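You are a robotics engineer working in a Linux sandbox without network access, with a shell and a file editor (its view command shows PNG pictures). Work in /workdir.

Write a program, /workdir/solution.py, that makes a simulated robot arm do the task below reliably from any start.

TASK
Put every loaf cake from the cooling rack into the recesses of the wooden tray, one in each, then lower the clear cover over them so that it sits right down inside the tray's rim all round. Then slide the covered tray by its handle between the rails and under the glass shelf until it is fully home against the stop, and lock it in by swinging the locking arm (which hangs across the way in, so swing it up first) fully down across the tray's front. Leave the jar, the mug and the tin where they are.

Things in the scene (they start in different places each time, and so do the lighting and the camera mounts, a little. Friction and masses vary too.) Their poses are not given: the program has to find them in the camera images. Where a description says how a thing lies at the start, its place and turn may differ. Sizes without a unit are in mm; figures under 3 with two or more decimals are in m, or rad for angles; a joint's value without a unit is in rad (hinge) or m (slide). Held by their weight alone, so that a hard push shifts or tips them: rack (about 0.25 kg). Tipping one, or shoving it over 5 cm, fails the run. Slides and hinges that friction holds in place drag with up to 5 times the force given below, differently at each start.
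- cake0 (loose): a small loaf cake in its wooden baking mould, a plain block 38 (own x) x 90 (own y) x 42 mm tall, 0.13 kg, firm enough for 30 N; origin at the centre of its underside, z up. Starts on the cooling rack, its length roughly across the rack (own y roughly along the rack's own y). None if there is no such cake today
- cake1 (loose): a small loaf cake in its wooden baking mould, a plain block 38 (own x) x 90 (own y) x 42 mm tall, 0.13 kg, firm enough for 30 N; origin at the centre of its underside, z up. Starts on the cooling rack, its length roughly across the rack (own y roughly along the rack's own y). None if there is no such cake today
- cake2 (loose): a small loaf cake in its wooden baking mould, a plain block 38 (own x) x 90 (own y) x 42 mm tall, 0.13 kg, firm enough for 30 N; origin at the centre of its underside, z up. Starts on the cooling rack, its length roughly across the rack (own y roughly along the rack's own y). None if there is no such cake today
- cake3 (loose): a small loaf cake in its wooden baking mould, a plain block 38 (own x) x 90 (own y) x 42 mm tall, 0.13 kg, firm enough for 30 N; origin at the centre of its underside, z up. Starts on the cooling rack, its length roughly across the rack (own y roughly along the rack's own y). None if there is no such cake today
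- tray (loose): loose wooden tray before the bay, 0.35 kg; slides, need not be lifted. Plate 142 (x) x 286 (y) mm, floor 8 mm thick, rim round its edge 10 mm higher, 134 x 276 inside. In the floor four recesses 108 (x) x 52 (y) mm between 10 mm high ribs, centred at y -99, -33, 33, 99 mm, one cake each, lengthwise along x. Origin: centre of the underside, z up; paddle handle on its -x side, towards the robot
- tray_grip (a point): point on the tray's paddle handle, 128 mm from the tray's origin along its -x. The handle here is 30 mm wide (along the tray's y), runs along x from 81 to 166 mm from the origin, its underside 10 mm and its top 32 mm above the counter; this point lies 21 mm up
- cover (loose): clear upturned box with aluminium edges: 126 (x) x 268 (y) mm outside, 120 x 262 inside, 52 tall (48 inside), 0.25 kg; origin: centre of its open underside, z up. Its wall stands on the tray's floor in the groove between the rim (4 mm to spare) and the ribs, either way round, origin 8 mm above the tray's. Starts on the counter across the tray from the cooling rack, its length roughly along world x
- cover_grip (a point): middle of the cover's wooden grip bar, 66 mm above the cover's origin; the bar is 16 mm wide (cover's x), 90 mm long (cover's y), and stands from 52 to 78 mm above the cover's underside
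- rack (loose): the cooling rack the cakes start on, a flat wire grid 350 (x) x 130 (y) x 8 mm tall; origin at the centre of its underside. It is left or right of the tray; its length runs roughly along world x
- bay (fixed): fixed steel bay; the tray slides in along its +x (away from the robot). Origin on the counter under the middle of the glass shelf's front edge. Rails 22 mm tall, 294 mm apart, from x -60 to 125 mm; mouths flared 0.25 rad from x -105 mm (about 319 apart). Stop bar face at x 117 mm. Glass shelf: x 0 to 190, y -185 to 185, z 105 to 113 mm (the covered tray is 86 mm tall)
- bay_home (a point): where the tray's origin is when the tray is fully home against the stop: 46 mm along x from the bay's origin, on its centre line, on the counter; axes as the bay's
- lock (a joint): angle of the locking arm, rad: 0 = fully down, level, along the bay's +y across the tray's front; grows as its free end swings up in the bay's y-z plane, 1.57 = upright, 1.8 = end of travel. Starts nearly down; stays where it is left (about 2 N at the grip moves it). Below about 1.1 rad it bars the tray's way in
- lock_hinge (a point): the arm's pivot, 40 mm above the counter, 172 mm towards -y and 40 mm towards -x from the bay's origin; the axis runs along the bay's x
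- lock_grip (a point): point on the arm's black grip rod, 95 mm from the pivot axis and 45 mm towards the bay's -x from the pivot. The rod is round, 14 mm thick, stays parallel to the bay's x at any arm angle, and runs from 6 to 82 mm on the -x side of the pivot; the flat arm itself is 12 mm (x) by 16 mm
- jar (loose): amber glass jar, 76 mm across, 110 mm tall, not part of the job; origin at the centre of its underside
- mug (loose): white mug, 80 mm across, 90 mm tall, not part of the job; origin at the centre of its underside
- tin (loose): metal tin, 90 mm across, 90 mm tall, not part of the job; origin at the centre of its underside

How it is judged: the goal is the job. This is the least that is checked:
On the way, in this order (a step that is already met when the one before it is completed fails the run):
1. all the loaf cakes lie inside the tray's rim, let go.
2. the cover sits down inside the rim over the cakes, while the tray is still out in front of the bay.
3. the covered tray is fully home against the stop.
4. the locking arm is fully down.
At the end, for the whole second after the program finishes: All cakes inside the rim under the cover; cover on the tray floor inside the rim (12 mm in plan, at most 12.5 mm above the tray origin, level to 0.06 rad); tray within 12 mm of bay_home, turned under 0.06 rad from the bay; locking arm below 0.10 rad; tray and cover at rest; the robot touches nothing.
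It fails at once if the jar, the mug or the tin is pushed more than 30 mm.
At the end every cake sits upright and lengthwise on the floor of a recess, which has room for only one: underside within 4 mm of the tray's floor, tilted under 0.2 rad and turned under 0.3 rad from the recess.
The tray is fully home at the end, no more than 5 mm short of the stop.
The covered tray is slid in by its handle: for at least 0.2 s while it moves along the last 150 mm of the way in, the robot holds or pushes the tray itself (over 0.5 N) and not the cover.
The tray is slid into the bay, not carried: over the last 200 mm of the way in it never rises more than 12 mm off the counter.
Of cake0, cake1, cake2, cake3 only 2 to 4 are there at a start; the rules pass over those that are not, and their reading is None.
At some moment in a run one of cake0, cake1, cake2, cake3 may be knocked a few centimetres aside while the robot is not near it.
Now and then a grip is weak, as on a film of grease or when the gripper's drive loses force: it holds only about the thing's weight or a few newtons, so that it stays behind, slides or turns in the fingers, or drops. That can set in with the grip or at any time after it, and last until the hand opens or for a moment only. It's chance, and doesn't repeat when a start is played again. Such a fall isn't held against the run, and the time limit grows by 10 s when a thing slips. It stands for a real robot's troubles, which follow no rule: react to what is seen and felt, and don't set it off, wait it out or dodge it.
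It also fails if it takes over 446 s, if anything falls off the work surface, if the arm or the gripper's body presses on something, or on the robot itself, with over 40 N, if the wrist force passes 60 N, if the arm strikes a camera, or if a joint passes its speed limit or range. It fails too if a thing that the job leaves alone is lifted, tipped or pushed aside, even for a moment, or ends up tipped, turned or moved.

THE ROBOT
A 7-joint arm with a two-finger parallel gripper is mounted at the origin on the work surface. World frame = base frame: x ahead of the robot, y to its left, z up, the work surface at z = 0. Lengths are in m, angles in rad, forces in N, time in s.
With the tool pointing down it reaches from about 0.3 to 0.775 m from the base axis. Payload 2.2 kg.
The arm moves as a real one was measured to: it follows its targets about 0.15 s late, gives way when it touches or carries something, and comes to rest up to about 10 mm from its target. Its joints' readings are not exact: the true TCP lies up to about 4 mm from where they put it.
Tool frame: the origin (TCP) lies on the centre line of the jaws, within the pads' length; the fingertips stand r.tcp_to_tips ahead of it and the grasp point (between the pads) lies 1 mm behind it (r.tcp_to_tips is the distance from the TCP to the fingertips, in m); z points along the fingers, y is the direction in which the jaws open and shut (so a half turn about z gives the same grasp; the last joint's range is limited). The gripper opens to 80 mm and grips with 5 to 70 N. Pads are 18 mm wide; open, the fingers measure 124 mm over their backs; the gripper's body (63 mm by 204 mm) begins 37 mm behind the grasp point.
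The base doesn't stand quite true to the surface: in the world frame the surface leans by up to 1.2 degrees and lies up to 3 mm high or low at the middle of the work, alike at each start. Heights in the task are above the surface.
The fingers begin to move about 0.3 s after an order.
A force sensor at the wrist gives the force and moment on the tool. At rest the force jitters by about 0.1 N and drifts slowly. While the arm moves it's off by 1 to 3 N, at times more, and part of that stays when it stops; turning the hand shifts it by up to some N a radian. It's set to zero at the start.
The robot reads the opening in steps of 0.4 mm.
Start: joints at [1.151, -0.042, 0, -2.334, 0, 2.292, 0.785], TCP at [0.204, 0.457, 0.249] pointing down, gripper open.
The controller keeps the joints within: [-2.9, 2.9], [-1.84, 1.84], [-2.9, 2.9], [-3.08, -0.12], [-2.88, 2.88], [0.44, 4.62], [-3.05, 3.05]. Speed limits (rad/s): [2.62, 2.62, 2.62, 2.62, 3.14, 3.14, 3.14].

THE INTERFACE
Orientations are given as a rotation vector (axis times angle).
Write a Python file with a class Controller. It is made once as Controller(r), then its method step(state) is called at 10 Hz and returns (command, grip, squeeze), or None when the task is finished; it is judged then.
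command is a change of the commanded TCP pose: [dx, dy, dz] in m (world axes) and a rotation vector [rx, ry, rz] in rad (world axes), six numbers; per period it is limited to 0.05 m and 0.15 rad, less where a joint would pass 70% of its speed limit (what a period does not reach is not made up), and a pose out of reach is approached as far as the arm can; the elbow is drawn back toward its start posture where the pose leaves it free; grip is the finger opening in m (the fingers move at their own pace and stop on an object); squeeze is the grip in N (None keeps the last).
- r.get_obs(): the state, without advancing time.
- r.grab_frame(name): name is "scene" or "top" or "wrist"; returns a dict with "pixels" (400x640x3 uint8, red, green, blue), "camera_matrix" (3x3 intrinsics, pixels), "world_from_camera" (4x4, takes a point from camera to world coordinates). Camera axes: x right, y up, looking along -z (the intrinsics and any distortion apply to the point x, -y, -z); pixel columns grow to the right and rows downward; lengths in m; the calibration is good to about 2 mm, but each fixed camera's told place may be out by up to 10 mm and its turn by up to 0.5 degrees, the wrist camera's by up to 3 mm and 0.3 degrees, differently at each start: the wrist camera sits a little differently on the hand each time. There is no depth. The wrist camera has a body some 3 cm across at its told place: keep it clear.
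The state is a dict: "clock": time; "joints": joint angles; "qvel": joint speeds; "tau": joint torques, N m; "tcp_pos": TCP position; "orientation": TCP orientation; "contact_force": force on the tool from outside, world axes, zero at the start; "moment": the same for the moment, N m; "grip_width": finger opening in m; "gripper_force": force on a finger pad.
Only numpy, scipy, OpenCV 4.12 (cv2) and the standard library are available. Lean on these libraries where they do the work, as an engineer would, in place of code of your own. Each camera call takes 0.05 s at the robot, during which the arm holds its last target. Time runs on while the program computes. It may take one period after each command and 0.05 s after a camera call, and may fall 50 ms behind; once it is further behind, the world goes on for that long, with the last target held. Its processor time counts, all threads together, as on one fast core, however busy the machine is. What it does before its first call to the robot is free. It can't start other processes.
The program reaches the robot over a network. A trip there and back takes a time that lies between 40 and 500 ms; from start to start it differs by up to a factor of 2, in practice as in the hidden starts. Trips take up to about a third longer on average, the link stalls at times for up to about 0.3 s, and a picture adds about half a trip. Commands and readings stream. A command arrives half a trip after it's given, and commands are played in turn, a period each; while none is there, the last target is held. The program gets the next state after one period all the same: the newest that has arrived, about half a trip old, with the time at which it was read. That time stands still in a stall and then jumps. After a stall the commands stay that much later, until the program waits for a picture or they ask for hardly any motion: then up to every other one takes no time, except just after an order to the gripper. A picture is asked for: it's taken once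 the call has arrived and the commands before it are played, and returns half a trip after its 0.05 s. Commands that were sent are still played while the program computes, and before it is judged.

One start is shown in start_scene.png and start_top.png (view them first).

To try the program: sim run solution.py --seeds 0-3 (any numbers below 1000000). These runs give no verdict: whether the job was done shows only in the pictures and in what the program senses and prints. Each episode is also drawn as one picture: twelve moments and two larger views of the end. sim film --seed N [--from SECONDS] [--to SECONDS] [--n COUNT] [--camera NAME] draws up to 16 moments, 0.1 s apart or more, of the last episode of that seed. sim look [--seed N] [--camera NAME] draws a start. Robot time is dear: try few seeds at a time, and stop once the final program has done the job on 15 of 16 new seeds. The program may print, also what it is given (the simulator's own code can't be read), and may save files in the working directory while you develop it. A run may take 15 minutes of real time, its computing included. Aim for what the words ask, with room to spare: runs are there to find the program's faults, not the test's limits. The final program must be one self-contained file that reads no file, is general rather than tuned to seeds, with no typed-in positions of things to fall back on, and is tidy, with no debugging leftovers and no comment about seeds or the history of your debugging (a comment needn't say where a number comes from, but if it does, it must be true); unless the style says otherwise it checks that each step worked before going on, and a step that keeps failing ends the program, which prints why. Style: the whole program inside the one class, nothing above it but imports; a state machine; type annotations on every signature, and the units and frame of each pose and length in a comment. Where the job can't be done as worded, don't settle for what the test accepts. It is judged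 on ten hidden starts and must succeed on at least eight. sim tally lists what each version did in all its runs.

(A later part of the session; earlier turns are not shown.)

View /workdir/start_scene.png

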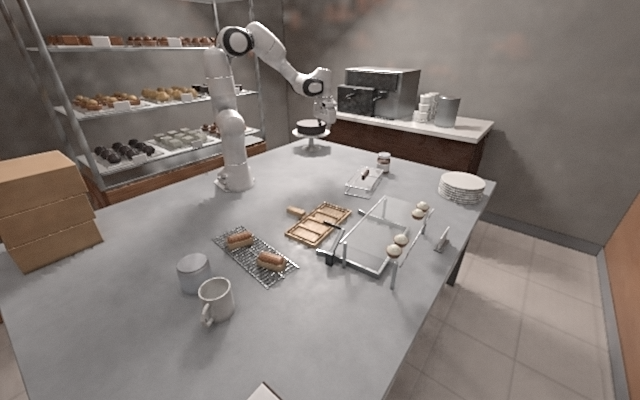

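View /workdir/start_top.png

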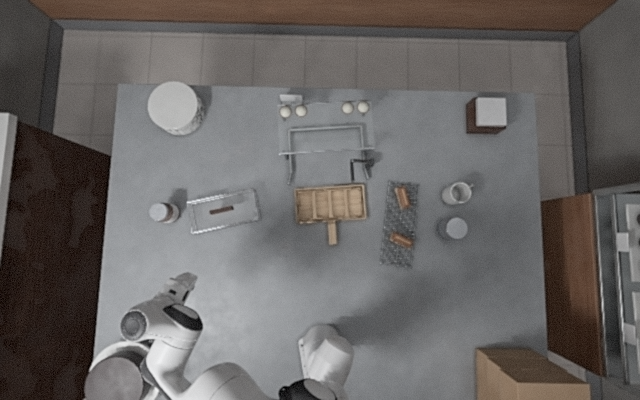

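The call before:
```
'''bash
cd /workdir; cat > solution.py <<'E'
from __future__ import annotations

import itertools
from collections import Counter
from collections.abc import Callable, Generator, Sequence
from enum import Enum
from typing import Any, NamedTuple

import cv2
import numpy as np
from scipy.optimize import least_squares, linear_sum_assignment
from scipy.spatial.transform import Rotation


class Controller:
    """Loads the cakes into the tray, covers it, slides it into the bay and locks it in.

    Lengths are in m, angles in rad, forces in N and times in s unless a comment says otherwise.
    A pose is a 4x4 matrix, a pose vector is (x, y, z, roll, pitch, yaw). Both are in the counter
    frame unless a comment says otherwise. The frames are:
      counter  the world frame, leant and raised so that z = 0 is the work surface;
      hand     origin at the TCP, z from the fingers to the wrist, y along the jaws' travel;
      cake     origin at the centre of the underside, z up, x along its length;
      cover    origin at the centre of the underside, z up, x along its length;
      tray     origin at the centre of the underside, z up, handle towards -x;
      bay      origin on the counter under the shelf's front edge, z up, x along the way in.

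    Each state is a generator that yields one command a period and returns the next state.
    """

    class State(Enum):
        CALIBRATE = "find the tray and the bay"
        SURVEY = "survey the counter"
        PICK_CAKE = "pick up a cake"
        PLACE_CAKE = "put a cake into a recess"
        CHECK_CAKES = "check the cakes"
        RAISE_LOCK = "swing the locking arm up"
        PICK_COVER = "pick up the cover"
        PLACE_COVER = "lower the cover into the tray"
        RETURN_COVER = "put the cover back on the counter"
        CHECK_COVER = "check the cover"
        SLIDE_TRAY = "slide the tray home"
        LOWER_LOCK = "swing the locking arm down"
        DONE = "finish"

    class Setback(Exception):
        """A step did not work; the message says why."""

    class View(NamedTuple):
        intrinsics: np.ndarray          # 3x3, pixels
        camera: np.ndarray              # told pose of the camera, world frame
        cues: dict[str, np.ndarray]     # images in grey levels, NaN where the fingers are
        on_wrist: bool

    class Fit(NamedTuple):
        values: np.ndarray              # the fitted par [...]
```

        """Finds the bay by the tops of its rails, beyond the tray, and the locking arm on it."""
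        near = self.tray @ self._pose(-self.LINE_UP_X)
        grid = self._grid(near, 0.26, 0.0015)
        edges = sum(self._edge_field(self._plan_view(view, "grey", grid, self.rails[0][0, 2]), 2.0) for view in views)
        yaws = self._vector(self.tray)[5] + np.arange(-0.3, 0.3, 0.015)
        scores = np.array([self._match_edges(edges, grid, [self._apply(self._pose(yaw=yaw), rail) for rail in self.rails])
                           for yaw in yaws])
        self.bay, _ = self._peaks(scores.max(axis=0), yaws[scores.argmax(axis=0)], grid, self._within(grid, near, 0.07), 1)[0]
        self._fit_lock(views, bay_too=True)

    def _fit_lock(self, views: Sequence[View], bay_too: bool = False) -> None:
        """Measures the locking arm's angle by its dark rod and, if so told, refines the bay's pose with it."""
        rails = self.rails if bay_too else []

        def outlines(values: np.ndarray) -> list[np.ndarray]:
            bay = self.bay @ self._pose(*values[:6])
            parts = [self._apply(self._lock_frame(bay, self.lock + values[6]), self.rod)]
            return [self._project(view, points) for points in parts + [self._apply(bay, rail) for rail in rails] for view in views]

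        def contrast(angle: float) -> float:
            rod = self._apply(self._lock_frame(self.bay, angle), self.rod)
            return sum(self._outline_contrast(view, self._project(view, rod), "dark") for view in views)

        self.lock = max(np.arange(-0.05, 1.85, 0.015), key=contrast)
        spread = np.array([0.005, 0.005, 0.001, 0.002, 0.002, 0.02, 0.1] if bay_too else [0.001, 0.0003, 0.0003, 1e-4, 1e-4, 0.002, 0.1])
        fit = self._fit(outlines, [(view, cue) for cue in ["dark"] + ["any"] * len(rails) for view in views], spread, (4, 3, 2.5))
        if fit.matched[:len(views)].max() < 0.5 or fit.matched.mean() < 0.4:
            raise self.Setback("the bay and its locking arm do not fit the picture")
        self.lock += fit.values[6]
        if bay_too:
            self.bay = self.bay @ self._pose(*fit.values[:6])

    def _cake_patches(self, view: View, grid: np.ndarray, allowed: np.ndarray, count: int) -> list[tuple[np.ndarray, float]]:
        """Rough poses and strengths of the patches that look most like a loaf: red, and warmer than the cover's bar."""
        height = self.RACK_TOP + self.CAKE_SIZE[2] - 0.006
        red, warm = (self._plan_view(view, cue, grid, height) for cue in ("red", "warm"))
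        score, yaw = self._match_patch(np.minimum(red, 0.7 * warm), grid, (0.042, 0.017), 0.012, np.arange(0.0, np.pi, 0.08))
        return [(self._above(pose, self.RACK_TOP), strength) for pose, strength in self._peaks(score, yaw, grid, allowed, count, 0.036)]

    def _take_stock(self, view: View) -> None:
        """Finds the cakes, the cover and the three round things in the top camera's view."""
        grid = self._grid(self.tray, 0.8, 0.003)[170:340]
        radius = np.linalg.norm(grid, axis=2)
        aside = np.abs(grid[..., 1] - self.tray[1, 3]) > 0.17
        reachable = aside & (radius > 0.3) & (radius < 0.8) & (grid[..., 0] > 0.25)
        patches = self._cake_patches(view, grid, reachable, 4)
        side = np.sign(patches[0][0][1, 3] - self.tray[1, 3])
        cakes = [pose for pose, strength in patches
                 if strength > 0.55 * patches[0][1] and np.sign(pose[1, 3] - self.tray[1, 3]) == side]
        if len(cakes) < 2:
            raise self.Setback("fewer than two cakes are to be seen")
        self.cakes = cakes

        edges = self._edge_field(self._plan_view(view, "grey", grid, 0.095), 1.0)
        score = np.max([self._match_edges(edges, grid, [self._circle(r, 0.0)]) for r in (0.038, 0.041, 0.045)], axis=0)
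        free = aside & (radius > 0.35) & (radius < 0.92)
        for cake in cakes:
            free &= ~self._within(grid, cake, 0.08)
        rounds = [pose for pose, _ in self._peaks(score, 0 * score, grid, free, 3, 0.085)]
        red = self._plan_view(view, "red", grid, 0.07)
        jar = max(rounds, key=lambda pose: red[self._within(grid, pose, 0.05)].max())
        self.bystanders = [self._apply(pose, self.jar_cloud if pose is jar else self.can_cloud) for pose in rounds]

        across = reachable & (np.sign(grid[..., 1] - self.tray[1, 3]) != side)
        for pose in rounds:
            across &= ~self._within(grid, pose, 0.08)
        self.cover = self.cover_start = self._search_bar(view, grid, across)

    def _recount_cakes(self, view: View) -> None:
        """Finds again, in the top camera's view, the cakes that are not where they were thought to be."""
        grid = self._grid(self.tray, 0.8, 0.003)[140:340]
        radius = np.linalg.norm(grid, axis=2)
        allowed = (radius > 0.28) & (radius < 0.8) & ~self._within(grid, self.cover, 0.04)
        for cloud in self.bystanders:
            allowed &= ~self._within(grid, self._pose(*cloud.mean(axis=0)), 0.055)
        found = [pose for pose, _ in self._cake_patches(view, grid, allowed, len(self.cakes))]
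        gaps = np.array([[self._distance(old, new) for new in found] for old in self.cakes])
        for i, j in zip(*linear_sum_assignment(np.sqrt(gaps))):
            if gaps[i, j] > 0.015:
                self.cakes[i] = found[j]

    def _find_cakes(self, view: View, near: np.ndarray) -> set[int]:
        """Measures the cakes that are in full view round the given place; returns which they are."""
        grid = self._grid(near, 0.22, 0.002)
        patches = self._cake_patches(view, grid, self._within(grid, near, 0.17), len(self.cakes))
        fits = [self._fit_cake(view, pose) for pose, strength in patches if strength > 6]
        found = [pose for pose, seen in fits if seen]
        if not found:
            return set()
        gaps = np.array([[self._distance(old, new) for new in found] for old in self.cakes])
        rows, columns = linear_sum_assignment(np.sqrt(gaps))
        for i, j in zip(rows, columns):
            self.cakes[i] = found[j]
        return set(rows)

    def _fit_cake(self, view: View, guess: np.ndarray) -> tuple[np.ndarray, bool]:
        """The pose of the cake near the guess, and whether it fits the picture."""
        pose, fit = self._fit_pose([view], guess, self.cake_parts, np.array([0.01, 0.01, 0.005, 0.05, 0.05, 0.1]))
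        return pose, bool(fit.visible[0] > 0.9 and fit.matched[0] > 0.6 and fit.matched[1] > 0.3)

    def _search_bar(self, view: View, grid: np.ndarray, allowed: np.ndarray) -> np.ndarray:
        """The rough pose of a cover that stands on the counter, by its dark red bar."""
        plan = self._plan_view(view, "bar", grid, 0.075)
        score, yaw = self._match_patch(plan, grid, (0.045, 0.008), 0.014, np.arange(0.0, np.pi, 0.05))
        return self._peaks(score, yaw, grid, allowed, 1)[0][0]

    def _fit_cover(self, view: View) -> None:
        grid = self._grid(self.cover, 0.17, 0.002)
        guess = self._search_bar(view, grid, self._within(grid, self.cover, 0.1))
        guess, _ = self._fit_pose([view], guess, self.cover_parts[:1], np.array([0.01, 0.01, 0.01, 0.01, 0.03, 0.1]))
        pose, fit = self._fit_pose([view], guess, self.cover_parts, np.array([0.005, 0.005, 0.005, 0.05, 0.05, 0.03]), (8, 5, 3, 2.5))
        if fit.matched[0] < 0.5:
            raise self.Setback("the cover does not fit the picture")
        self.cover = pose

    def _fit_in_hand(self, parts: Sequence[tuple[np.ndarray, str]]) -> None:
        """Measures how the carried thing sits in the fingers, between which it can slide and swing."""
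        view = self._picture()
        hand = np.linalg.inv(self.ground) @ view.camera @ np.linalg.inv(self.mount)
        pose, fit = self._fit_pose([view], hand @ self.in_hand, parts, np.array([0.005, 0.001, 0.003, 0.005, 0.05, 0.01]))
        if fit.matched[0] < 0.5:
            raise self.Setback("it has turned in the fingers")
        self.in_hand = np.linalg.inv(hand) @ pose

    # ------------------------------------------------------------------ pictures

    def _look(self, pose: np.ndarray) -> Generator[np.ndarray, None, View]:
        yield from self._travel(pose, wait=False)
        yield from self._wait(0.3)
        return self._picture()

    def _picture(self) -> View:
        frame = self.robot.grab_frame("wrist")
        self.obs = self.robot.get_obs()
        return self._view(frame, True)

    def _view(self, frame: dict[str, Any], on_wrist: bool) -> View:
        """Splits a picture into cues, each of which is high on some part that is looked for."""
        red, green, blue = cv2.split(self._balanced(frame["pixels"]))
        grey = 0.3 * red + 0.59 * green + 0.11 * blue
        redness = 2.5 * (red - green - self.wood_hue.get(on_wrist, 0.75) * (green - blue))    # nil on wood and steel
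        cues = {"grey": grey, "dark": -grey, "warm": red - blue, "red": redness, "bar": redness - 0.3 * (grey - 120)}
        view = self.View(frame["camera_matrix"], frame["world_from_camera"], cues, on_wrist)
        if on_wrist:
            hand = np.linalg.inv(self.ground) @ view.camera @ np.linalg.inv(self.mount)
            hidden = np.zeros(grey.shape, np.uint8)
            for low, high in self._hand_blocks(self.obs["grip_width"])[:4]:
                corners = self._project(view, self._apply(hand, self._box(*zip(low, high))))
                cv2.fillConvexPoly(hidden, cv2.convexHull(corners.astype(np.int32)), 1)
            hidden = cv2.dilate(hidden, np.ones((13, 13), np.uint8)) > 0
            for image in cues.values():
                image[hidden] = np.nan
        return view

    @staticmethod
    def _balanced(pixels: np.ndarray) -> np.ndarray:
        """The picture scaled so that its colourless parts are a neutral grey of level 120."""
        sample = pixels[::4, ::4].reshape(-1, 3).astype(np.float32) + 1
        warmth = np.abs(np.log(sample[:, 0] / sample[:, 2]))
        neutral = sample[(warmth <= max(0.15, np.quantile(warmth, 0.1)))]
        tint = np.median(neutral / neutral.mean(axis=1, keepdims=True), axis=0)
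        return (pixels * (120 / (tint * np.median(sample)))).astype(np.float32)

    def _learn_wood(self, frame: dict[str, Any], on_wrist: bool, tray: np.ndarray) -> None:
        """Notes the hue of the empty tray in this camera."""
        points = self._apply(tray, self.tray_cloud * (0.7, 0.7, 1.0))
        height, width, _ = frame["pixels"].shape
        columns, rows = np.clip(self._project(self._view(frame, on_wrist), points), 0, (width - 1, height - 1)).astype(int).T
        red, green, blue = np.median(self._balanced(frame["pixels"])[rows, columns], axis=0)
        self.wood_hue[on_wrist] = float((red - green) / max(green - blue, 1.0))

    def _project(self, view: View, points: np.ndarray, nudge: np.ndarray = np.eye(4)) -> np.ndarray:
        """Pixels of points in the counter frame; nudge is a further turn and shift of the camera, in its own frame."""
        camera = np.linalg.inv(self.ground) @ view.camera
        camera = camera @ self.mount_fix @ nudge if view.on_wrist else self.top_fix @ camera
        local = (points - camera[:3, 3]) @ camera[:3, :3] * (1, -1, -1)
        return (local / np.maximum(local[..., 2:], 0.01))[..., :2] * np.diag(view.intrinsics)[:2] + view.intrinsics[:2, 2]

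    # ------------------------------------------------------------------ rough search, in plan

    @staticmethod
    def _grid(centre: np.ndarray, span: float, pitch: float) -> np.ndarray:
        """x and y of a square grid on the counter that reaches the span from the pose; x grows down its rows."""
        steps = np.arange(-span, span, pitch)
        return np.stack(np.meshgrid(steps, steps, indexing="ij"), axis=2) + centre[:2, 3]

    @staticmethod
    def _within(grid: np.ndarray, centre: np.ndarray, radius: float) -> np.ndarray:
        return np.linalg.norm(grid - centre[:2, 3], axis=2) < radius

    def _plan_view(self, view: View, cue: str, grid: np.ndarray, height: float) -> np.ndarray:
        """A cue as it falls on the grid, laid at the height; NaN where it is out of sight."""
        pixels = self._project(view, np.dstack([grid, np.full(grid.shape[:2], height)]))
        return cv2.remap(view.cues[cue], pixels.astype(np.float32), None, cv2.INTER_LINEAR, borderValue=np.nan)

    @staticmethod
    def _match_patch(plan: np.ndarray, grid: np.ndarray, half: tuple[float, float], band: float,
                     yaws: np.ndarray) -> tuple[np.ndarray, np.ndarray]:
        """How far a rectangle of the half sides stands out from a band round it, at each place, and at which yaw."""
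        pitch = grid[1, 0, 0] - grid[0, 0, 0]
        size = int((np.hypot(*half) + band) / pitch) + 2
        x, y = np.mgrid[-size:size + 1, -size:size + 1] * pitch
        plan = np.nan_to_num(plan)
        scores = []
        for yaw in yaws:
            outside = np.maximum(np.abs(x * np.cos(yaw) + y * np.sin(yaw)) - half[0],
                                 np.abs(y * np.cos(yaw) - x * np.sin(yaw)) - half[1])
            patch = np.clip(0.5 - outside / pitch, 0, 1)
            rim = np.clip(0.5 - (outside - band) / pitch, 0, 1) - patch
            scores.append(cv2.filter2D(plan, -1, (patch / patch.sum() - rim / rim.sum()).astype(np.float32)))
        return np.max(scores, axis=0), yaws[np.argmax(scores, axis=0)]

    @staticmethod
    def _edge_field(plan: np.ndarray, noise: float) -> np.ndarray:
        """Complex image whose angle is twice the gradient's, and whose size nears 1 for gradients above the noise."""
        along_x, along_y = np.gradient(cv2.GaussianBlur(plan, (0, 0), 0.9))
        gradient = np.nan_to_num(along_x + 1j * along_y)
        return gradient ** 2 / (np.abs(gradient) ** 2 + noise ** 2)

    @staticmethod
    def _match_edges(field: np.ndarray, grid: np.ndarray, polygons: Sequence[np.ndarray]) -> np.ndarray:
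        """How well the polygons' sides lie along edges, with their origin at each place of the grid."""
        pitch = grid[1, 0, 0] - grid[0, 0, 0]
        size = int(np.abs(np.vstack(polygons)[:, :2]).max() / pitch) + 2
        kernel = np.zeros((2 * size + 1, 2 * size + 1), np.complex64)
        for polygon in polygons:
            for a, b in zip(polygon[:, :2] / pitch, np.roll(polygon[:, :2], 1, axis=0) / pitch):
                cells = np.round(np.linspace(a, b, int(np.linalg.norm(b - a)) + 1)).astype(int) + size
                kernel[tuple(cells.T)] = -np.exp(2j * np.arctan2(*(b - a)[::-1]))
        kernel /= np.abs(kernel).sum()
        return sum(cv2.filter2D(part(field).astype(np.float32), -1, part(kernel).copy()) for part in (np.real, np.imag))

    def _peaks(self, score: np.ndarray, yaw: np.ndarray, grid: np.ndarray, allowed: np.ndarray, count: int,
               spacing: float = 0.0) -> list[tuple[np.ndarray, float]]:
        """Poses on the counter and scores of the best allowed places, at least the spacing apart."""
        peaks = []
        for _ in range(count):
            cell = np.unravel_index(np.where(allowed, score, -np.inf).argmax(), score.shape)
            peaks.append((self._pose(*grid[cell], yaw=yaw[cell]), float(score[cell])))
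            allowed = allowed & ~self._within(grid, peaks[-1][0], spacing)
        return peaks

    # ------------------------------------------------------------------ fine fit, of outlines to edges

    def _fit_pose(self, views: Sequence[View], guess: np.ndarray, parts: Sequence[tuple[np.ndarray, str]],
                  spread: np.ndarray, reaches: Sequence[float] = (14, 8, 4, 2.5, 2.5)) -> tuple[np.ndarray, Fit]:
        """The pose of a thing made of convex parts; spread is a pose vector in its frame: how far off the guess may be."""
        def outlines(values: np.ndarray) -> list[np.ndarray]:
            pose = guess @ self._pose(*values)
            return [self._project(view, self._apply(pose, points)) for points, _ in parts for view in views]

        fit = self._fit(outlines, [(view, cue) for _, cue in parts for view in views], spread, reaches)
        return guess @ self._pose(*fit.values), fit

    def _fit(self, outlines: Callable[[np.ndarray], list[np.ndarray]], sources: Sequence[tuple[View, str]],
             spread: np.ndarray, reaches: Sequence[float] = (14, 8, 4, 2.5, 2.5)) -> Fit:
        """Fits parameters, near nil within their spread, so that the convex hulls of outlines(parameters) lie on edges.

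        Each outline has its view and cue among the sources; edges are sought within each reach (pixels) in turn.
        """
        values = np.zeros(len(spread))
        for reach in reaches:
            samples = []
            for pixels, (view, cue) in zip(outlines(values), sources):
                weights, normals = self._hull_samples(pixels)
                shift, visible = self._nearest_edges(view, cue, weights @ pixels, normals, reach)
                samples.append((weights, normals, np.sum(weights @ pixels * normals, axis=1) + shift, visible))

            def misses(trial: np.ndarray) -> list[np.ndarray]:
                return [np.sum(weights @ pixels * normals, axis=1) - edge
                        for pixels, (weights, normals, edge, _) in zip(outlines(trial), samples)]

            def residuals(scaled: np.ndarray) -> np.ndarray:
                miss = np.nan_to_num(np.concatenate(misses(scaled * spread))) / max(reach / 4, 0.5)
                return np.concatenate([0.7 * np.sign(miss) * np.sqrt(np.log1p(miss ** 2)), scaled])   # Cauchy loss

            values = least_squares(residuals, values / spread, max_nfev=6).x * spread
        visible = [sample[3] for sample in samples]
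        matched = [np.sum(np.abs(miss) < 1.2) / max(seen.sum(), 10) for miss, seen in zip(misses(values), visible)]
        return self.Fit(values, np.array(matched), np.array([seen.mean() for seen in visible]))

    @staticmethod
    def _hull_samples(pixels: np.ndarray) -> tuple[np.ndarray, np.ndarray]:
        """Points about 3 pixels apart round the pixels' convex hull, as weights of the pixels, and the outward normals."""
        first = cv2.convexHull(pixels.astype(np.float32), returnPoints=False).ravel()
        second = np.roll(first, -1)
        sides = pixels[second] - pixels[first]
        lengths = np.linalg.norm(sides, axis=1) + 1e-9
        ends = np.cumsum(lengths)
        along = np.linspace(0, ends[-1], int(np.clip(ends[-1] / 3, 8, 600)) + 2)[1:-1]
        side = np.searchsorted(ends, along)
        share = ((ends[side] - along) / lengths[side])[:, None]
        corners = np.eye(len(pixels))
        normals = (sides / lengths[:, None])[side, ::-1] * (1, -1)
        return share * corners[first[side]] + (1 - share) * corners[second[side]], normals

    @staticmethod
    def _edge_strength(view: View, cue: str, points: np.ndarray, normals: np.ndarray, shifts: np.ndarray) -> np.ndarray:
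        """How steeply the cue falls outwards, at shifts (half a pixel apart) along each point's normal."""
        shifts = np.concatenate([[shifts[0] - 0.5], shifts, [shifts[-1] + 0.5]])
        lines = points[:, None] + shifts[:, None] * normals[:, None]
        tangents = (normals[:, ::-1] * (1, -1))[:, None]

        def fall(name: str) -> np.ndarray:
            profile = np.mean([cv2.remap(view.cues[name], (lines + side * tangents).astype(np.float32), None,
                                         cv2.INTER_LINEAR, borderValue=np.nan) for side in (-1, 0, 1)], axis=0)
            return profile[:, :-2] - profile[:, 2:]

        if cue in ("grey", "dark"):
            return fall(cue)
        sharp = np.abs(fall("grey"))
        if cue == "any":
            return sharp
        return np.sqrt(np.maximum(fall(cue), 0) * (sharp + 4))     # colour is blurred, so brightness places the edge

    def _nearest_edges(self, view: View, cue: str, points: np.ndarray, normals: np.ndarray,
                       reach: float) -> tuple[np.ndarray, np.ndarray]:
        """Pixels along each normal to the best edge within reach (NaN for none), and which points are in sight."""
        shifts = np.arange(-reach, reach + 0.25, 0.5)
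        strength = self._edge_strength(view, cue, points, normals, shifts)
        visible = np.isfinite(strength).all(axis=1)
        strength = np.nan_to_num(strength)
        best = np.argmax(strength * np.exp(-0.5 * (shifts / reach) ** 2), axis=1)
        inner = np.clip(best, 1, len(shifts) - 2)
        before, peak, after = np.take_along_axis(strength, inner[:, None] + (-1, 0, 1), axis=1).T
        vertex = np.clip(0.25 * (before - after) / np.minimum(before - 2 * peak + after, -1e-6), -0.5, 0.5)
        return np.where(visible & (best == inner) & (peak > 3.0), shifts[inner] + vertex, np.nan), visible

    def _outline_contrast(self, view: View, pixels: np.ndarray, cue: str) -> float:
        """Mean steepness, capped, of the cue's fall across the pixels' convex hull."""
        weights, normals = self._hull_samples(pixels)
        strength = self._edge_strength(view, cue, weights @ pixels, normals, np.arange(-1.5, 1.75, 0.5))
        return float(np.clip(np.nan_to_num(strength).max(axis=1), 0, 10).mean())

    # ------------------------------------------------------------------ geometry

    def _build_models(self) -> None:
        """Shapes, each in its thing's frame: parts (corners and cue) to fit, and point clouds to keep clear of."""
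        box, cloud = self._box, self._cloud
        loaf = np.vstack([self._rounded(0.0425, 0.017, 0.009, 0.0275), self._rounded(0.0405, 0.015, 0.009, 0.038)])
        self.cake_parts = [(box((-0.0305, 0.0305), (-0.00215, 0.00215), (0.042,)), "grey"),     # stripe along the top
                           (loaf, "red"),
                           (np.vstack([loaf, box((-0.045, 0.045), (-0.019, 0.019), (0.0, 0.027))]), "any")]
        self.cake_block = box((-0.045, 0.045), (-0.019, 0.019), (0.0, 0.042))
        self.cake_cloud = cloud(self.cake_block)

        rim = box((-0.071, 0.071), (-0.143, 0.143), (self.RIM_Z,))
        self.tray_parts = [(rim, "warm"), (box((-0.166, -0.081), (-0.015, 0.015), (0.010, 0.031)), "warm")]
        self.tray_cloud = np.vstack([cloud(rim), cloud(box((-0.166, -0.081), (-0.015, 0.015), (0.032,)))])

        bar = np.vstack([self._rounded(0.045, 0.008, 0.002, z) for z in (0.052, 0.077)])
        lid = box((-0.134, 0.134), (-0.063, 0.063), (0.052,))
        self.cover_parts = [(bar, "bar"), (lid, "any")]
        self.cover_block = box((-0.134, 0.134), (-0.063, 0.063), (0.0, 0.052))
        self.cover_cloud = np.vstack([cloud(lid, 0.015), cloud(bar)])

        straight = np.array([(-0.060, 0.147, 0.022), (0.020, 0.147, 0.022), (0.020, 0.157, 0.022), (-0.060, 0.157, 0.022)])
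        mouth = np.array([(-0.106, 0.1595, 0.022), (-0.061, 0.148, 0.022), (-0.059, 0.156, 0.022), (-0.104, 0.1675, 0.022)])
        self.rails = [top * (1, side, 1) for top in (straight, mouth) for side in (1, -1)]      # their top faces
        self.bay_cloud = np.vstack([cloud(rail) for rail in self.rails]
                                   + [cloud(box((0.0, 0.03), (-0.185, 0.185), (0.105, 0.113))),        # shelf's front
                                      cloud(box((-0.055, -0.025), (-0.2, -0.16), (0.03, 0.06)))])      # hinge post

        # The lock's frame has its origin at the hinge, x as the bay's and y along the arm.
        ring = self._circle(self.ROD_WIDTH / 2, 0.0)[:, (2, 0, 1)]
        self.rod = np.vstack([ring + (x, self.LOCK_RADIUS, 0.0) for x in (-0.082, -0.006)])
        self.lock_cloud = np.vstack([cloud(self.rod), cloud(box((-0.006, 0.006), (0.0, 0.103), (-0.008, 0.008)))])

        # The round things, widened by the top camera's error; the mug and the tin are taken as one size.
        self.jar_cloud = np.vstack([self._circle(r, z) for r in (0.02, 0.046) for z in (0.04, 0.065, 0.09, 0.11)])
        self.can_cloud = np.vstack([self._circle(r, z) for r in (0.025, 0.052) for z in (0.04, 0.065, 0.09)])
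        self.tray_unsure = self.lock_unsure = False

    def _lock_frame(self, bay: np.ndarray, angle: float) -> np.ndarray:
        return bay @ self._pose(*self.HINGE, roll=angle)

    @staticmethod
    def _box(xs: Sequence[float], ys: Sequence[float], zs: Sequence[float]) -> np.ndarray:
        return np.array(list(itertools.product(xs, ys, zs)))

    @staticmethod
    def _bounds(points: np.ndarray) -> np.ndarray:
        return np.array([points.min(axis=0), points.max(axis=0)])

    def _cloud(self, points: np.ndarray, pitch: float = 0.012) -> np.ndarray:
        """Points at most the pitch apart that fill the given points' bounding box."""
        return self._box(*(np.linspace(low, high, int(np.ceil((high - low) / pitch)) + 1) for low, high in self._bounds(points).T))

    @staticmethod
    def _circle(radius: float, z: float, count: int = 24) -> np.ndarray:
        angles = (np.arange(count) + 0.5) * 2 * np.pi / count
        return np.column_stack([radius * np.cos(angles), radius * np.sin(angles), np.full(count, z)])

    def _rounded(self, half_x: float, half_y: float, radius: float, z: float) -> np.ndarray:
        """Outline of a level rectangle with rounded corners."""
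        circle = self._circle(radius, z)
        return circle + np.sign(circle) * (half_x - radius, half_y - radius, 0.0)

    @staticmethod
    def _pose(x: float = 0.0, y: float = 0.0, z: float = 0.0, roll: float = 0.0, pitch: float = 0.0,
              yaw: float = 0.0) -> np.ndarray:
        pose = np.eye(4)
        pose[:3, :3] = Rotation.from_euler("xyz", (roll, pitch, yaw)).as_matrix()
        pose[:3, 3] = x, y, z
        return pose

    def _vector(self, pose: np.ndarray) -> np.ndarray:
        """The pose vector, its yaw wound as the hand's would be at that place."""
        roll, pitch, yaw = Rotation.from_matrix(pose[:3, :3]).as_euler("xyz")
        middle = np.arctan2(pose[1, 3], abs(pose[0, 3])) + self.MID_TURN
        return np.array([*pose[:3, 3], roll, pitch, middle + (yaw - middle + np.pi) % (2 * np.pi) - np.pi])

    def _above(self, pose: np.ndarray, height: float) -> np.ndarray:
        """The level pose at the height, with the given one's place and yaw."""
        return self._pose(*pose[:2, 3], height, yaw=np.arctan2(pose[1, 0], pose[0, 0]))

    def _flat(self, pose: np.ndarray) -> np.ndarray:
        return self._above(pose, 0.0)

    @staticmethod
    def _distance(a: np.ndarray, b: np.ndarray) -> float:
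        """Distance in plan between two poses."""
        return float(np.linalg.norm((a - b)[:2, 3]))

    @staticmethod
    def _apply(pose: np.ndarray, points: np.ndarray) -> np.ndarray:
        return points @ pose[:3, :3].T + pose[:3, 3]
E
cat > devtail.py <<'E'


import pickle as _pk, os as _os, traceback as _tb
_Base = Controller
class _Rec:
    def __init__(s, r): s.r=r; s.tcp_to_tips=r.tcp_to_tips; s.frames=[]
    def get_obs(s): return s.r.get_obs()
    def grab_frame(s,n):
        f=dict(s.r.grab_frame(n)); f['name']=n; f['st']=s.r.get_obs(); f['fits']=[]; s.frames.append(f); return f
class Controller(_Base):
    def __init__(s,r):
        np.set_printoptions(precision=1,suppress=True,linewidth=200)
        s.rec=_Rec(r); s.log=[]; s.lines=[]; s.cur=''
        for n in ('_calibrate _survey _pick_cake _place_cake _check_cakes _raise_lock _pick_cover _place_cover _return_cover _check_cover _slide_tray _lower_lock _back_off _right_cake _nudge_cake _check_home _check_lock').split():
            if hasattr(s,n): setattr(s,n,s._wrap(n,getattr(s,n)))
        super().__init__(s.rec)
    def say(s,*a): s.lines.append('%.1f '%s.obs['clock']+' '.join(map(str,a)))
    def mm(s,T):
        v=s._vector(T); v[5]=(v[5]+np.pi)%(2*np.pi)-np.pi; return v*1000
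    def _wrap(s,n,f):
        def g():
            s.cur=n; s.say('==',n)
            try: r=yield from f()
            except s.Setback as e: s.say('SETBACK',e); raise
            it=np.linalg.inv(s.tray)
            if n=='_calibrate': s.say('lag',round(s.lag,2),'ground',s.mm(s.ground),'fix',s.mm(s.mount_fix),'top',s.mm(s.top_fix)[:2],'tray',s.mm(s.tray),'bay',s.mm(s.bay),'rel',s.mm(np.linalg.inv(s.bay)@s.tray),'lock',round(s.lock,3),s.wood_hue)
            if n in('_check_cakes','_survey'): s.say(*[s.mm(it@c) for c in s.cakes]); s.fc=[s.mm(it@c) for c in s.cakes]
            if n=='_check_cover': s.say('cover',s.mm(it@s.cover)); s.fcov=s.mm(it@s.cover)
            if n in('_slide_tray','_raise_lock','_lower_lock'): s.say('tray in bay',s.mm(np.linalg.inv(s.bay)@s.tray),'lock',round(s.lock,3))
            return r
        return g
    def _view(s,frame,w):
        v=super()._view(frame,w); v.cues['_f']=frame
        frame['ctx']={k:getattr(s,k) for k in 'ground mount mount_fix top_fix wood_hue tray bay cover lock in_hand bystanders'.split()}; frame['ctx']['cakes']=list(s.cakes); frame['cur']=s.cur
        return v
    def _fit(s,outl,src,*a,**k):
        f=super()._fit(outl,src,*a,**k)
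        for p,(v,c) in zip(outl(f.values),src): v.cues['_f']['fits'].append(p)
        s.say('  fit#%d'%(len(s.rec.frames)-1),[c for v,c in src][:3],(f.matched*100).astype(int),(f.visible*100).astype(int),f.values*1000)
        return f
    def _fit_in_hand(s,*a):
        super()._fit_in_hand(*a); s.say('  in hand',s.mm(s.in_hand))
    def _settle(s,*a,**k):
        t=s.obs['clock']; yield from super()._settle(*a,**k); s.say('  settle %.1fs'%(s.obs['clock']-t),(s._vector(s._hand())-s.aim)*1000)
    def _lower(s,*a,**k):
        f=s.obs['contact_force']; r=yield from super()._lower(*a,**k); s.say('  lowered %.1f'%(r*1000),s.obs['contact_force']-f,(s._vector(s._hand())-s.aim)*1000); return r
    def step(s,st):
        try: o=super().step(st)
        except Exception: print(_tb.format_exc()); o=None
        s.log.append((st,s.aim.copy(),s._vector(s._hand()),s.opening,s.cur))
        if o is None or (st['clock']>440 and not hasattr(s,'dumped')):
            s.dumped=1
            tag='%06d'%(int(abs(s.rec.frames[0]['world_from_camera'][0,3])*1e8)%1000000)
            print('TAG',tag,'cakes',*getattr(s,'fc',[]),'cover',getattr(s,'fcov',None),'tray',s.mm(np.linalg.inv(s.bay)@s.tray),'lock',round(s.lock,3))
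            open('data/%s.txt'%tag,'w').write('\n'.join(s.lines)+'\n')
            _pk.dump((s.log,s.rec.frames),open('data/%s.pkl'%tag,'wb'))
        return o
E
cat > go.sh <<'E'
#!/bin/bash
cat solution.py devtail.py $2 > dev.py; sim run dev.py --seeds $1
E
chmod +x go.sh
cat > fr.py <<'E'
import sys,pickle,cv2,numpy as np
L,F=pickle.load(open(f'data/{sys.argv[1]}.pkl','rb'))
ids=[int(a) for a in sys.argv[2:]] or range(len(F))
z=1.5 if len(ids)<=6 else 1 if len(ids)<=15 else .6
I=[]
for i in ids:
    im=cv2.resize(F[i]['pixels'][...,::-1],None,fx=z,fy=z,interpolation=cv2.INTER_CUBIC)
    for p in F[i]['fits']: cv2.polylines(im,[np.int32((cv2.convexHull(p.astype(np.float32))*z+(z-1)/2)*16)],True,(0,255,0),1,cv2.LINE_AA,4)
    I.append(cv2.putText(im,f"{i} {F[i].get('cur','')} {F[i]['st']['clock']:.0f}",(5,18),0,.55,(0,255,255),1))
n={1.5:2,1:3,.6:5}[z]
I+=[0*I[0]]*(-len(I)%n)
cv2.imwrite('m.png',np.vstack([np.hstack(I[i:i+n]) for i in range(0,len(I),n)]))
E
cat > t5.py <<'E'
import pickle,cv2,numpy as np,time
from solution import Controller
np.set_printoptions(precision=1,suppress=True,linewidth=200)
L,F=pickle.load(open('data/p1.pkl','rb'))
class Rb:
    tcp_to_tips=.008
    def get_obs(s): return F[2]['st']
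c=Controller(Rb()); c.mount=np.linalg.inv(c._hand())@F[2]['world_from_camera']
ims=[]
for k in range(1,47):
    im=cv2.imread(f'tops/{k}.png'); f=dict(F[0],pixels=im[...,::-1].copy())
    c.tray=c._search_tray(c._view(f,False),c._pose(.5),.3); c._learn_wood(f,False,c.tray); v=c._view(f,False)
    t=time.time();c._take_stock(v)
    g=c._grid(c.tray,.8,.003)[170:340]; r=np.linalg.norm(g,axis=2)
    print(k,round(c.wood_hue[False],2),len(c.cakes),np.array([s for p,s in c._cake_patches(v,g,(r<.8)&(r>.3),6)]),round(time.time()-t,2))
    for T,P,col in [(T,c.cake_parts[0][0],(0,255,0)) for T in c.cakes]+[(c.cover,c.cover_parts[1][0],(0,255,255)),(c.tray,c.tray_parts[0][0],(255,0,0))]+[(np.eye(4),b[b[:,2]==b[:,2].max()],(0,0,255) if b[:,2].max()>.1 else (255,0,255)) for b in c.bystanders]:
        cv2.polylines(im,[cv2.convexHull(np.int32(np.round(c._project(v,c._apply(T,P)))))],True,col,1)
    ims.append(cv2.putText(im[140:300,120:540].copy(),str(k),(5,20),0,0.6,(0,255,255),2))
ims+=ims[:2]
cv2.imwrite('m.png',np.vstack([np.hstack(ims[i:i+4]) for i in range(0,48,4)]))
def V(i): c.obs=F[i]['st']; return c._view(F[i],True)
c.tray=c._search_tray(V(6),c._pose(.55),.06); c._fit_tray(V(6),4); c._fit_mount([V(6),V(12),V(11)])
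t=time.time();c._find_bay([V(7),V(12)]);print(time.time()-t)
print(c._vector(c.tray)*1000,c._vector(c.bay)*1000,c.lock)
c._learn_wood(F[6],True,c.tray);print(c.wood_hue)
c._take_stock(c._view(F[0],False));print([c._vector(x)*1000 for x in c.cakes])
t=time.time();print(c._find_cakes(V(9),c._pose(.51,-.31)),time.time()-t);print([c._vector(x)*1000 for x in c.cakes])
for i in (3,4): c._fit_cover(V(i));print(c._vector(c.cover)*1000)
t=time.time();print(c._plan_cake_grip(0)[1:],time.time()-t)
E
python3 t5.py
```

View /workdir/m.png

```text
1 0.78 4 [20.6 20.4 20.2 19.   9.4  9.1] 0.68
2 0.89 3 [21.  18.1 17.4 10.3 10.2  9.8] 0.66
3 0.89 4 [18.3 18.2 17.8 17.8  9.8  9.3] 0.63
4 1.13 2 [13.5 12.9  8.   7.2  7.1  6.6] 0.63
5 0.88 2 [20.6 19.8 10.2  9.9  9.9  9.4] 0.6
6 1.27 4 [11.8 11.4 10.6  6.7  6.6  6.3] 0.62
7 0.97 4 [14.6 13.4 13.2 13.2  8.   6.9] 0.61
8 1.09 4 [19.7 19.4 18.5 16.2  9.1  8.7] 0.61
9 1.19 4 [13.2 11.4 11.4 11.1  6.1  5.7] 0.59
10 1.02 3 [14.7 12.4 11.2  7.3  6.7  5.9] 0.59
11 1.34 4 [10.7  9.6  7.7  6.4  6.2  5.7] 0.63
12 1.18 4 [15.9 15.5 15.  15.   7.   7. ] 0.6
13 0.99 2 [21.8 20.4 10.7 10.3 10.   9.8] 0.58
14 0.89 4 [18.3 18.3 18.2 17.6  9.9  9.2] 0.59
15 1.01 4 [17.7 17.6 17.1 16.8  9.4  9.4] 0.62
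16 1.03 3 [21.8 20.6 20.3 10.6 10.3 10.1] 0.63
17 0.93 2 [18.4 17.8  9.2  9.2  8.8  8.3] 0.63
18 0.84 4 [23.7 23.4 20.9 18.8 12.1 11.9] 0.64
19 1.2 4 [14.6 13.2 12.8 12.1  6.3  6. ] 0.62
20 0.71 4 [22.1 21.2 19.7 18.9 11.4 11.1] 0.64
21 1.08 4 [17.5 15.7 15.6 15.3  7.4  6.8] 0.65
22 0.79 2 [21.7 20.5 11.   9.8  9.4  9. ] 0.61
23 0.77 4 [23.7 23.2 23.2 22.2 11.6 11.5] 0.6
24 0.81 2 [21.7 21.1 10.6 10.4  9.9  9.9] 0.61
25 1.13 4 [13.7 13.5 13.4 12.   7.3  7.3] 0.61
26 0.83 4 [21.6 19.3 16.3 15.8 10.7 10.1] 0.61
27 0.73 4 [23.8 23.1 23.1 22.9 11.1 11. ] 0.61
28 0.87 2 [23.2 23.  12.  11.8 11.4 11.2] 0.61
29 1.03 3 [12.4 12.3 11.2  6.6  5.9  5.6] 0.62
30 1.09 3 [20.  19.  18.2 10.2  9.6  9.2] 0.62
31 0.62 3 [23.5 22.3 20.9 12.  12.  11.4] 0.62
32 0.66 2 [23.3 21.6 11.1 10.9 10.8 10.1] 0.6
33 1.03 2 [17.6 17.4  8.4  8.   8.   7.8] 0.6
34 0.85 2 [17.6 16.   8.7  8.4  8.   6.6] 0.59
35 0.99 4 [21.5 20.7 20.4 20.1 10.3 10.2] 0.6
36 1.08 2 [19.8 19.4 10.6 10.2  9.8  9.1] 0.57
37 0.82 2 [27.3 26.  13.9 13.6 13.6 12.4] 0.58
38 0.92 3 [19.8 19.8 19.1 10.4  9.5  9.3] 0.59
39 1.16 4 [16.3 16.1 15.7 15.4  8.3  8. ] 0.59
40 1.08 4 [20.2 19.8 19.  18.4 10.8 10.1] 0.59
41 0.83 4 [18.6 17.3 17.2 16.4  8.7  8.7] 0.59
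42 0.91 2 [18.  16.6  8.9  7.9  7.8  6.5] 0.59
43 1.11 4 [14.4 12.7 11.1  9.5  8.   7.4] 0.57
44 1.16 2 [17.2 16.   7.6  6.7  6.7  6.6] 0.57
45 0.72 3 [23.  20.1 17.7 12.2 11.4 10.3] 0.61
46 0.68 3 [23.5 22.7 22.  11.5 11.5 11.3] 0.59
0.6194379329681396
[561.5  -7.    0.    0.    0.   31.1] [755.1  -4.   -0.7  -0.9   5.2  61.5] 0.44282994057473285
{False: 0.6838439702987671, True: 0.7235347032546997}
[array([ 331.5, -297. ,    8. ,    0. ,    0. , 1680. ]), array([ 433.5, -288. ,    8. ,    0. ,    0. , 1120. ]), array([ 595.5, -267. ,    8. ,    0. ,    0. , 1680. ]), array([ 511.5, -273. ,    8. ,    0. ,    0. , 1680. ])]
{np.int64(0), np.int64(1), np.int64(2), np.int64(3)} 0.23833179473876953
[array([ 343.4, -318.4,   13.6,  -37.5,    4.5, 1720.1]), array([ 440.6, -308.6,    8.9,  -11.1,   -6.6, 1142.3]), array([ 608.5, -287.8,    6.1,    6.7,   -3.4, 1702. ]), array([ 521.1, -293. ,    7.4,    6.2,   10.5, 1667.4])]
[ 420.1  315.   -10.1   -4.7   44.4 1681.5]
[ 419.7  313.4   -8.2    7.4    0.8 1675.6]
(0.058, np.float64(0.017075152860897756)) 0.025542736053466797
```

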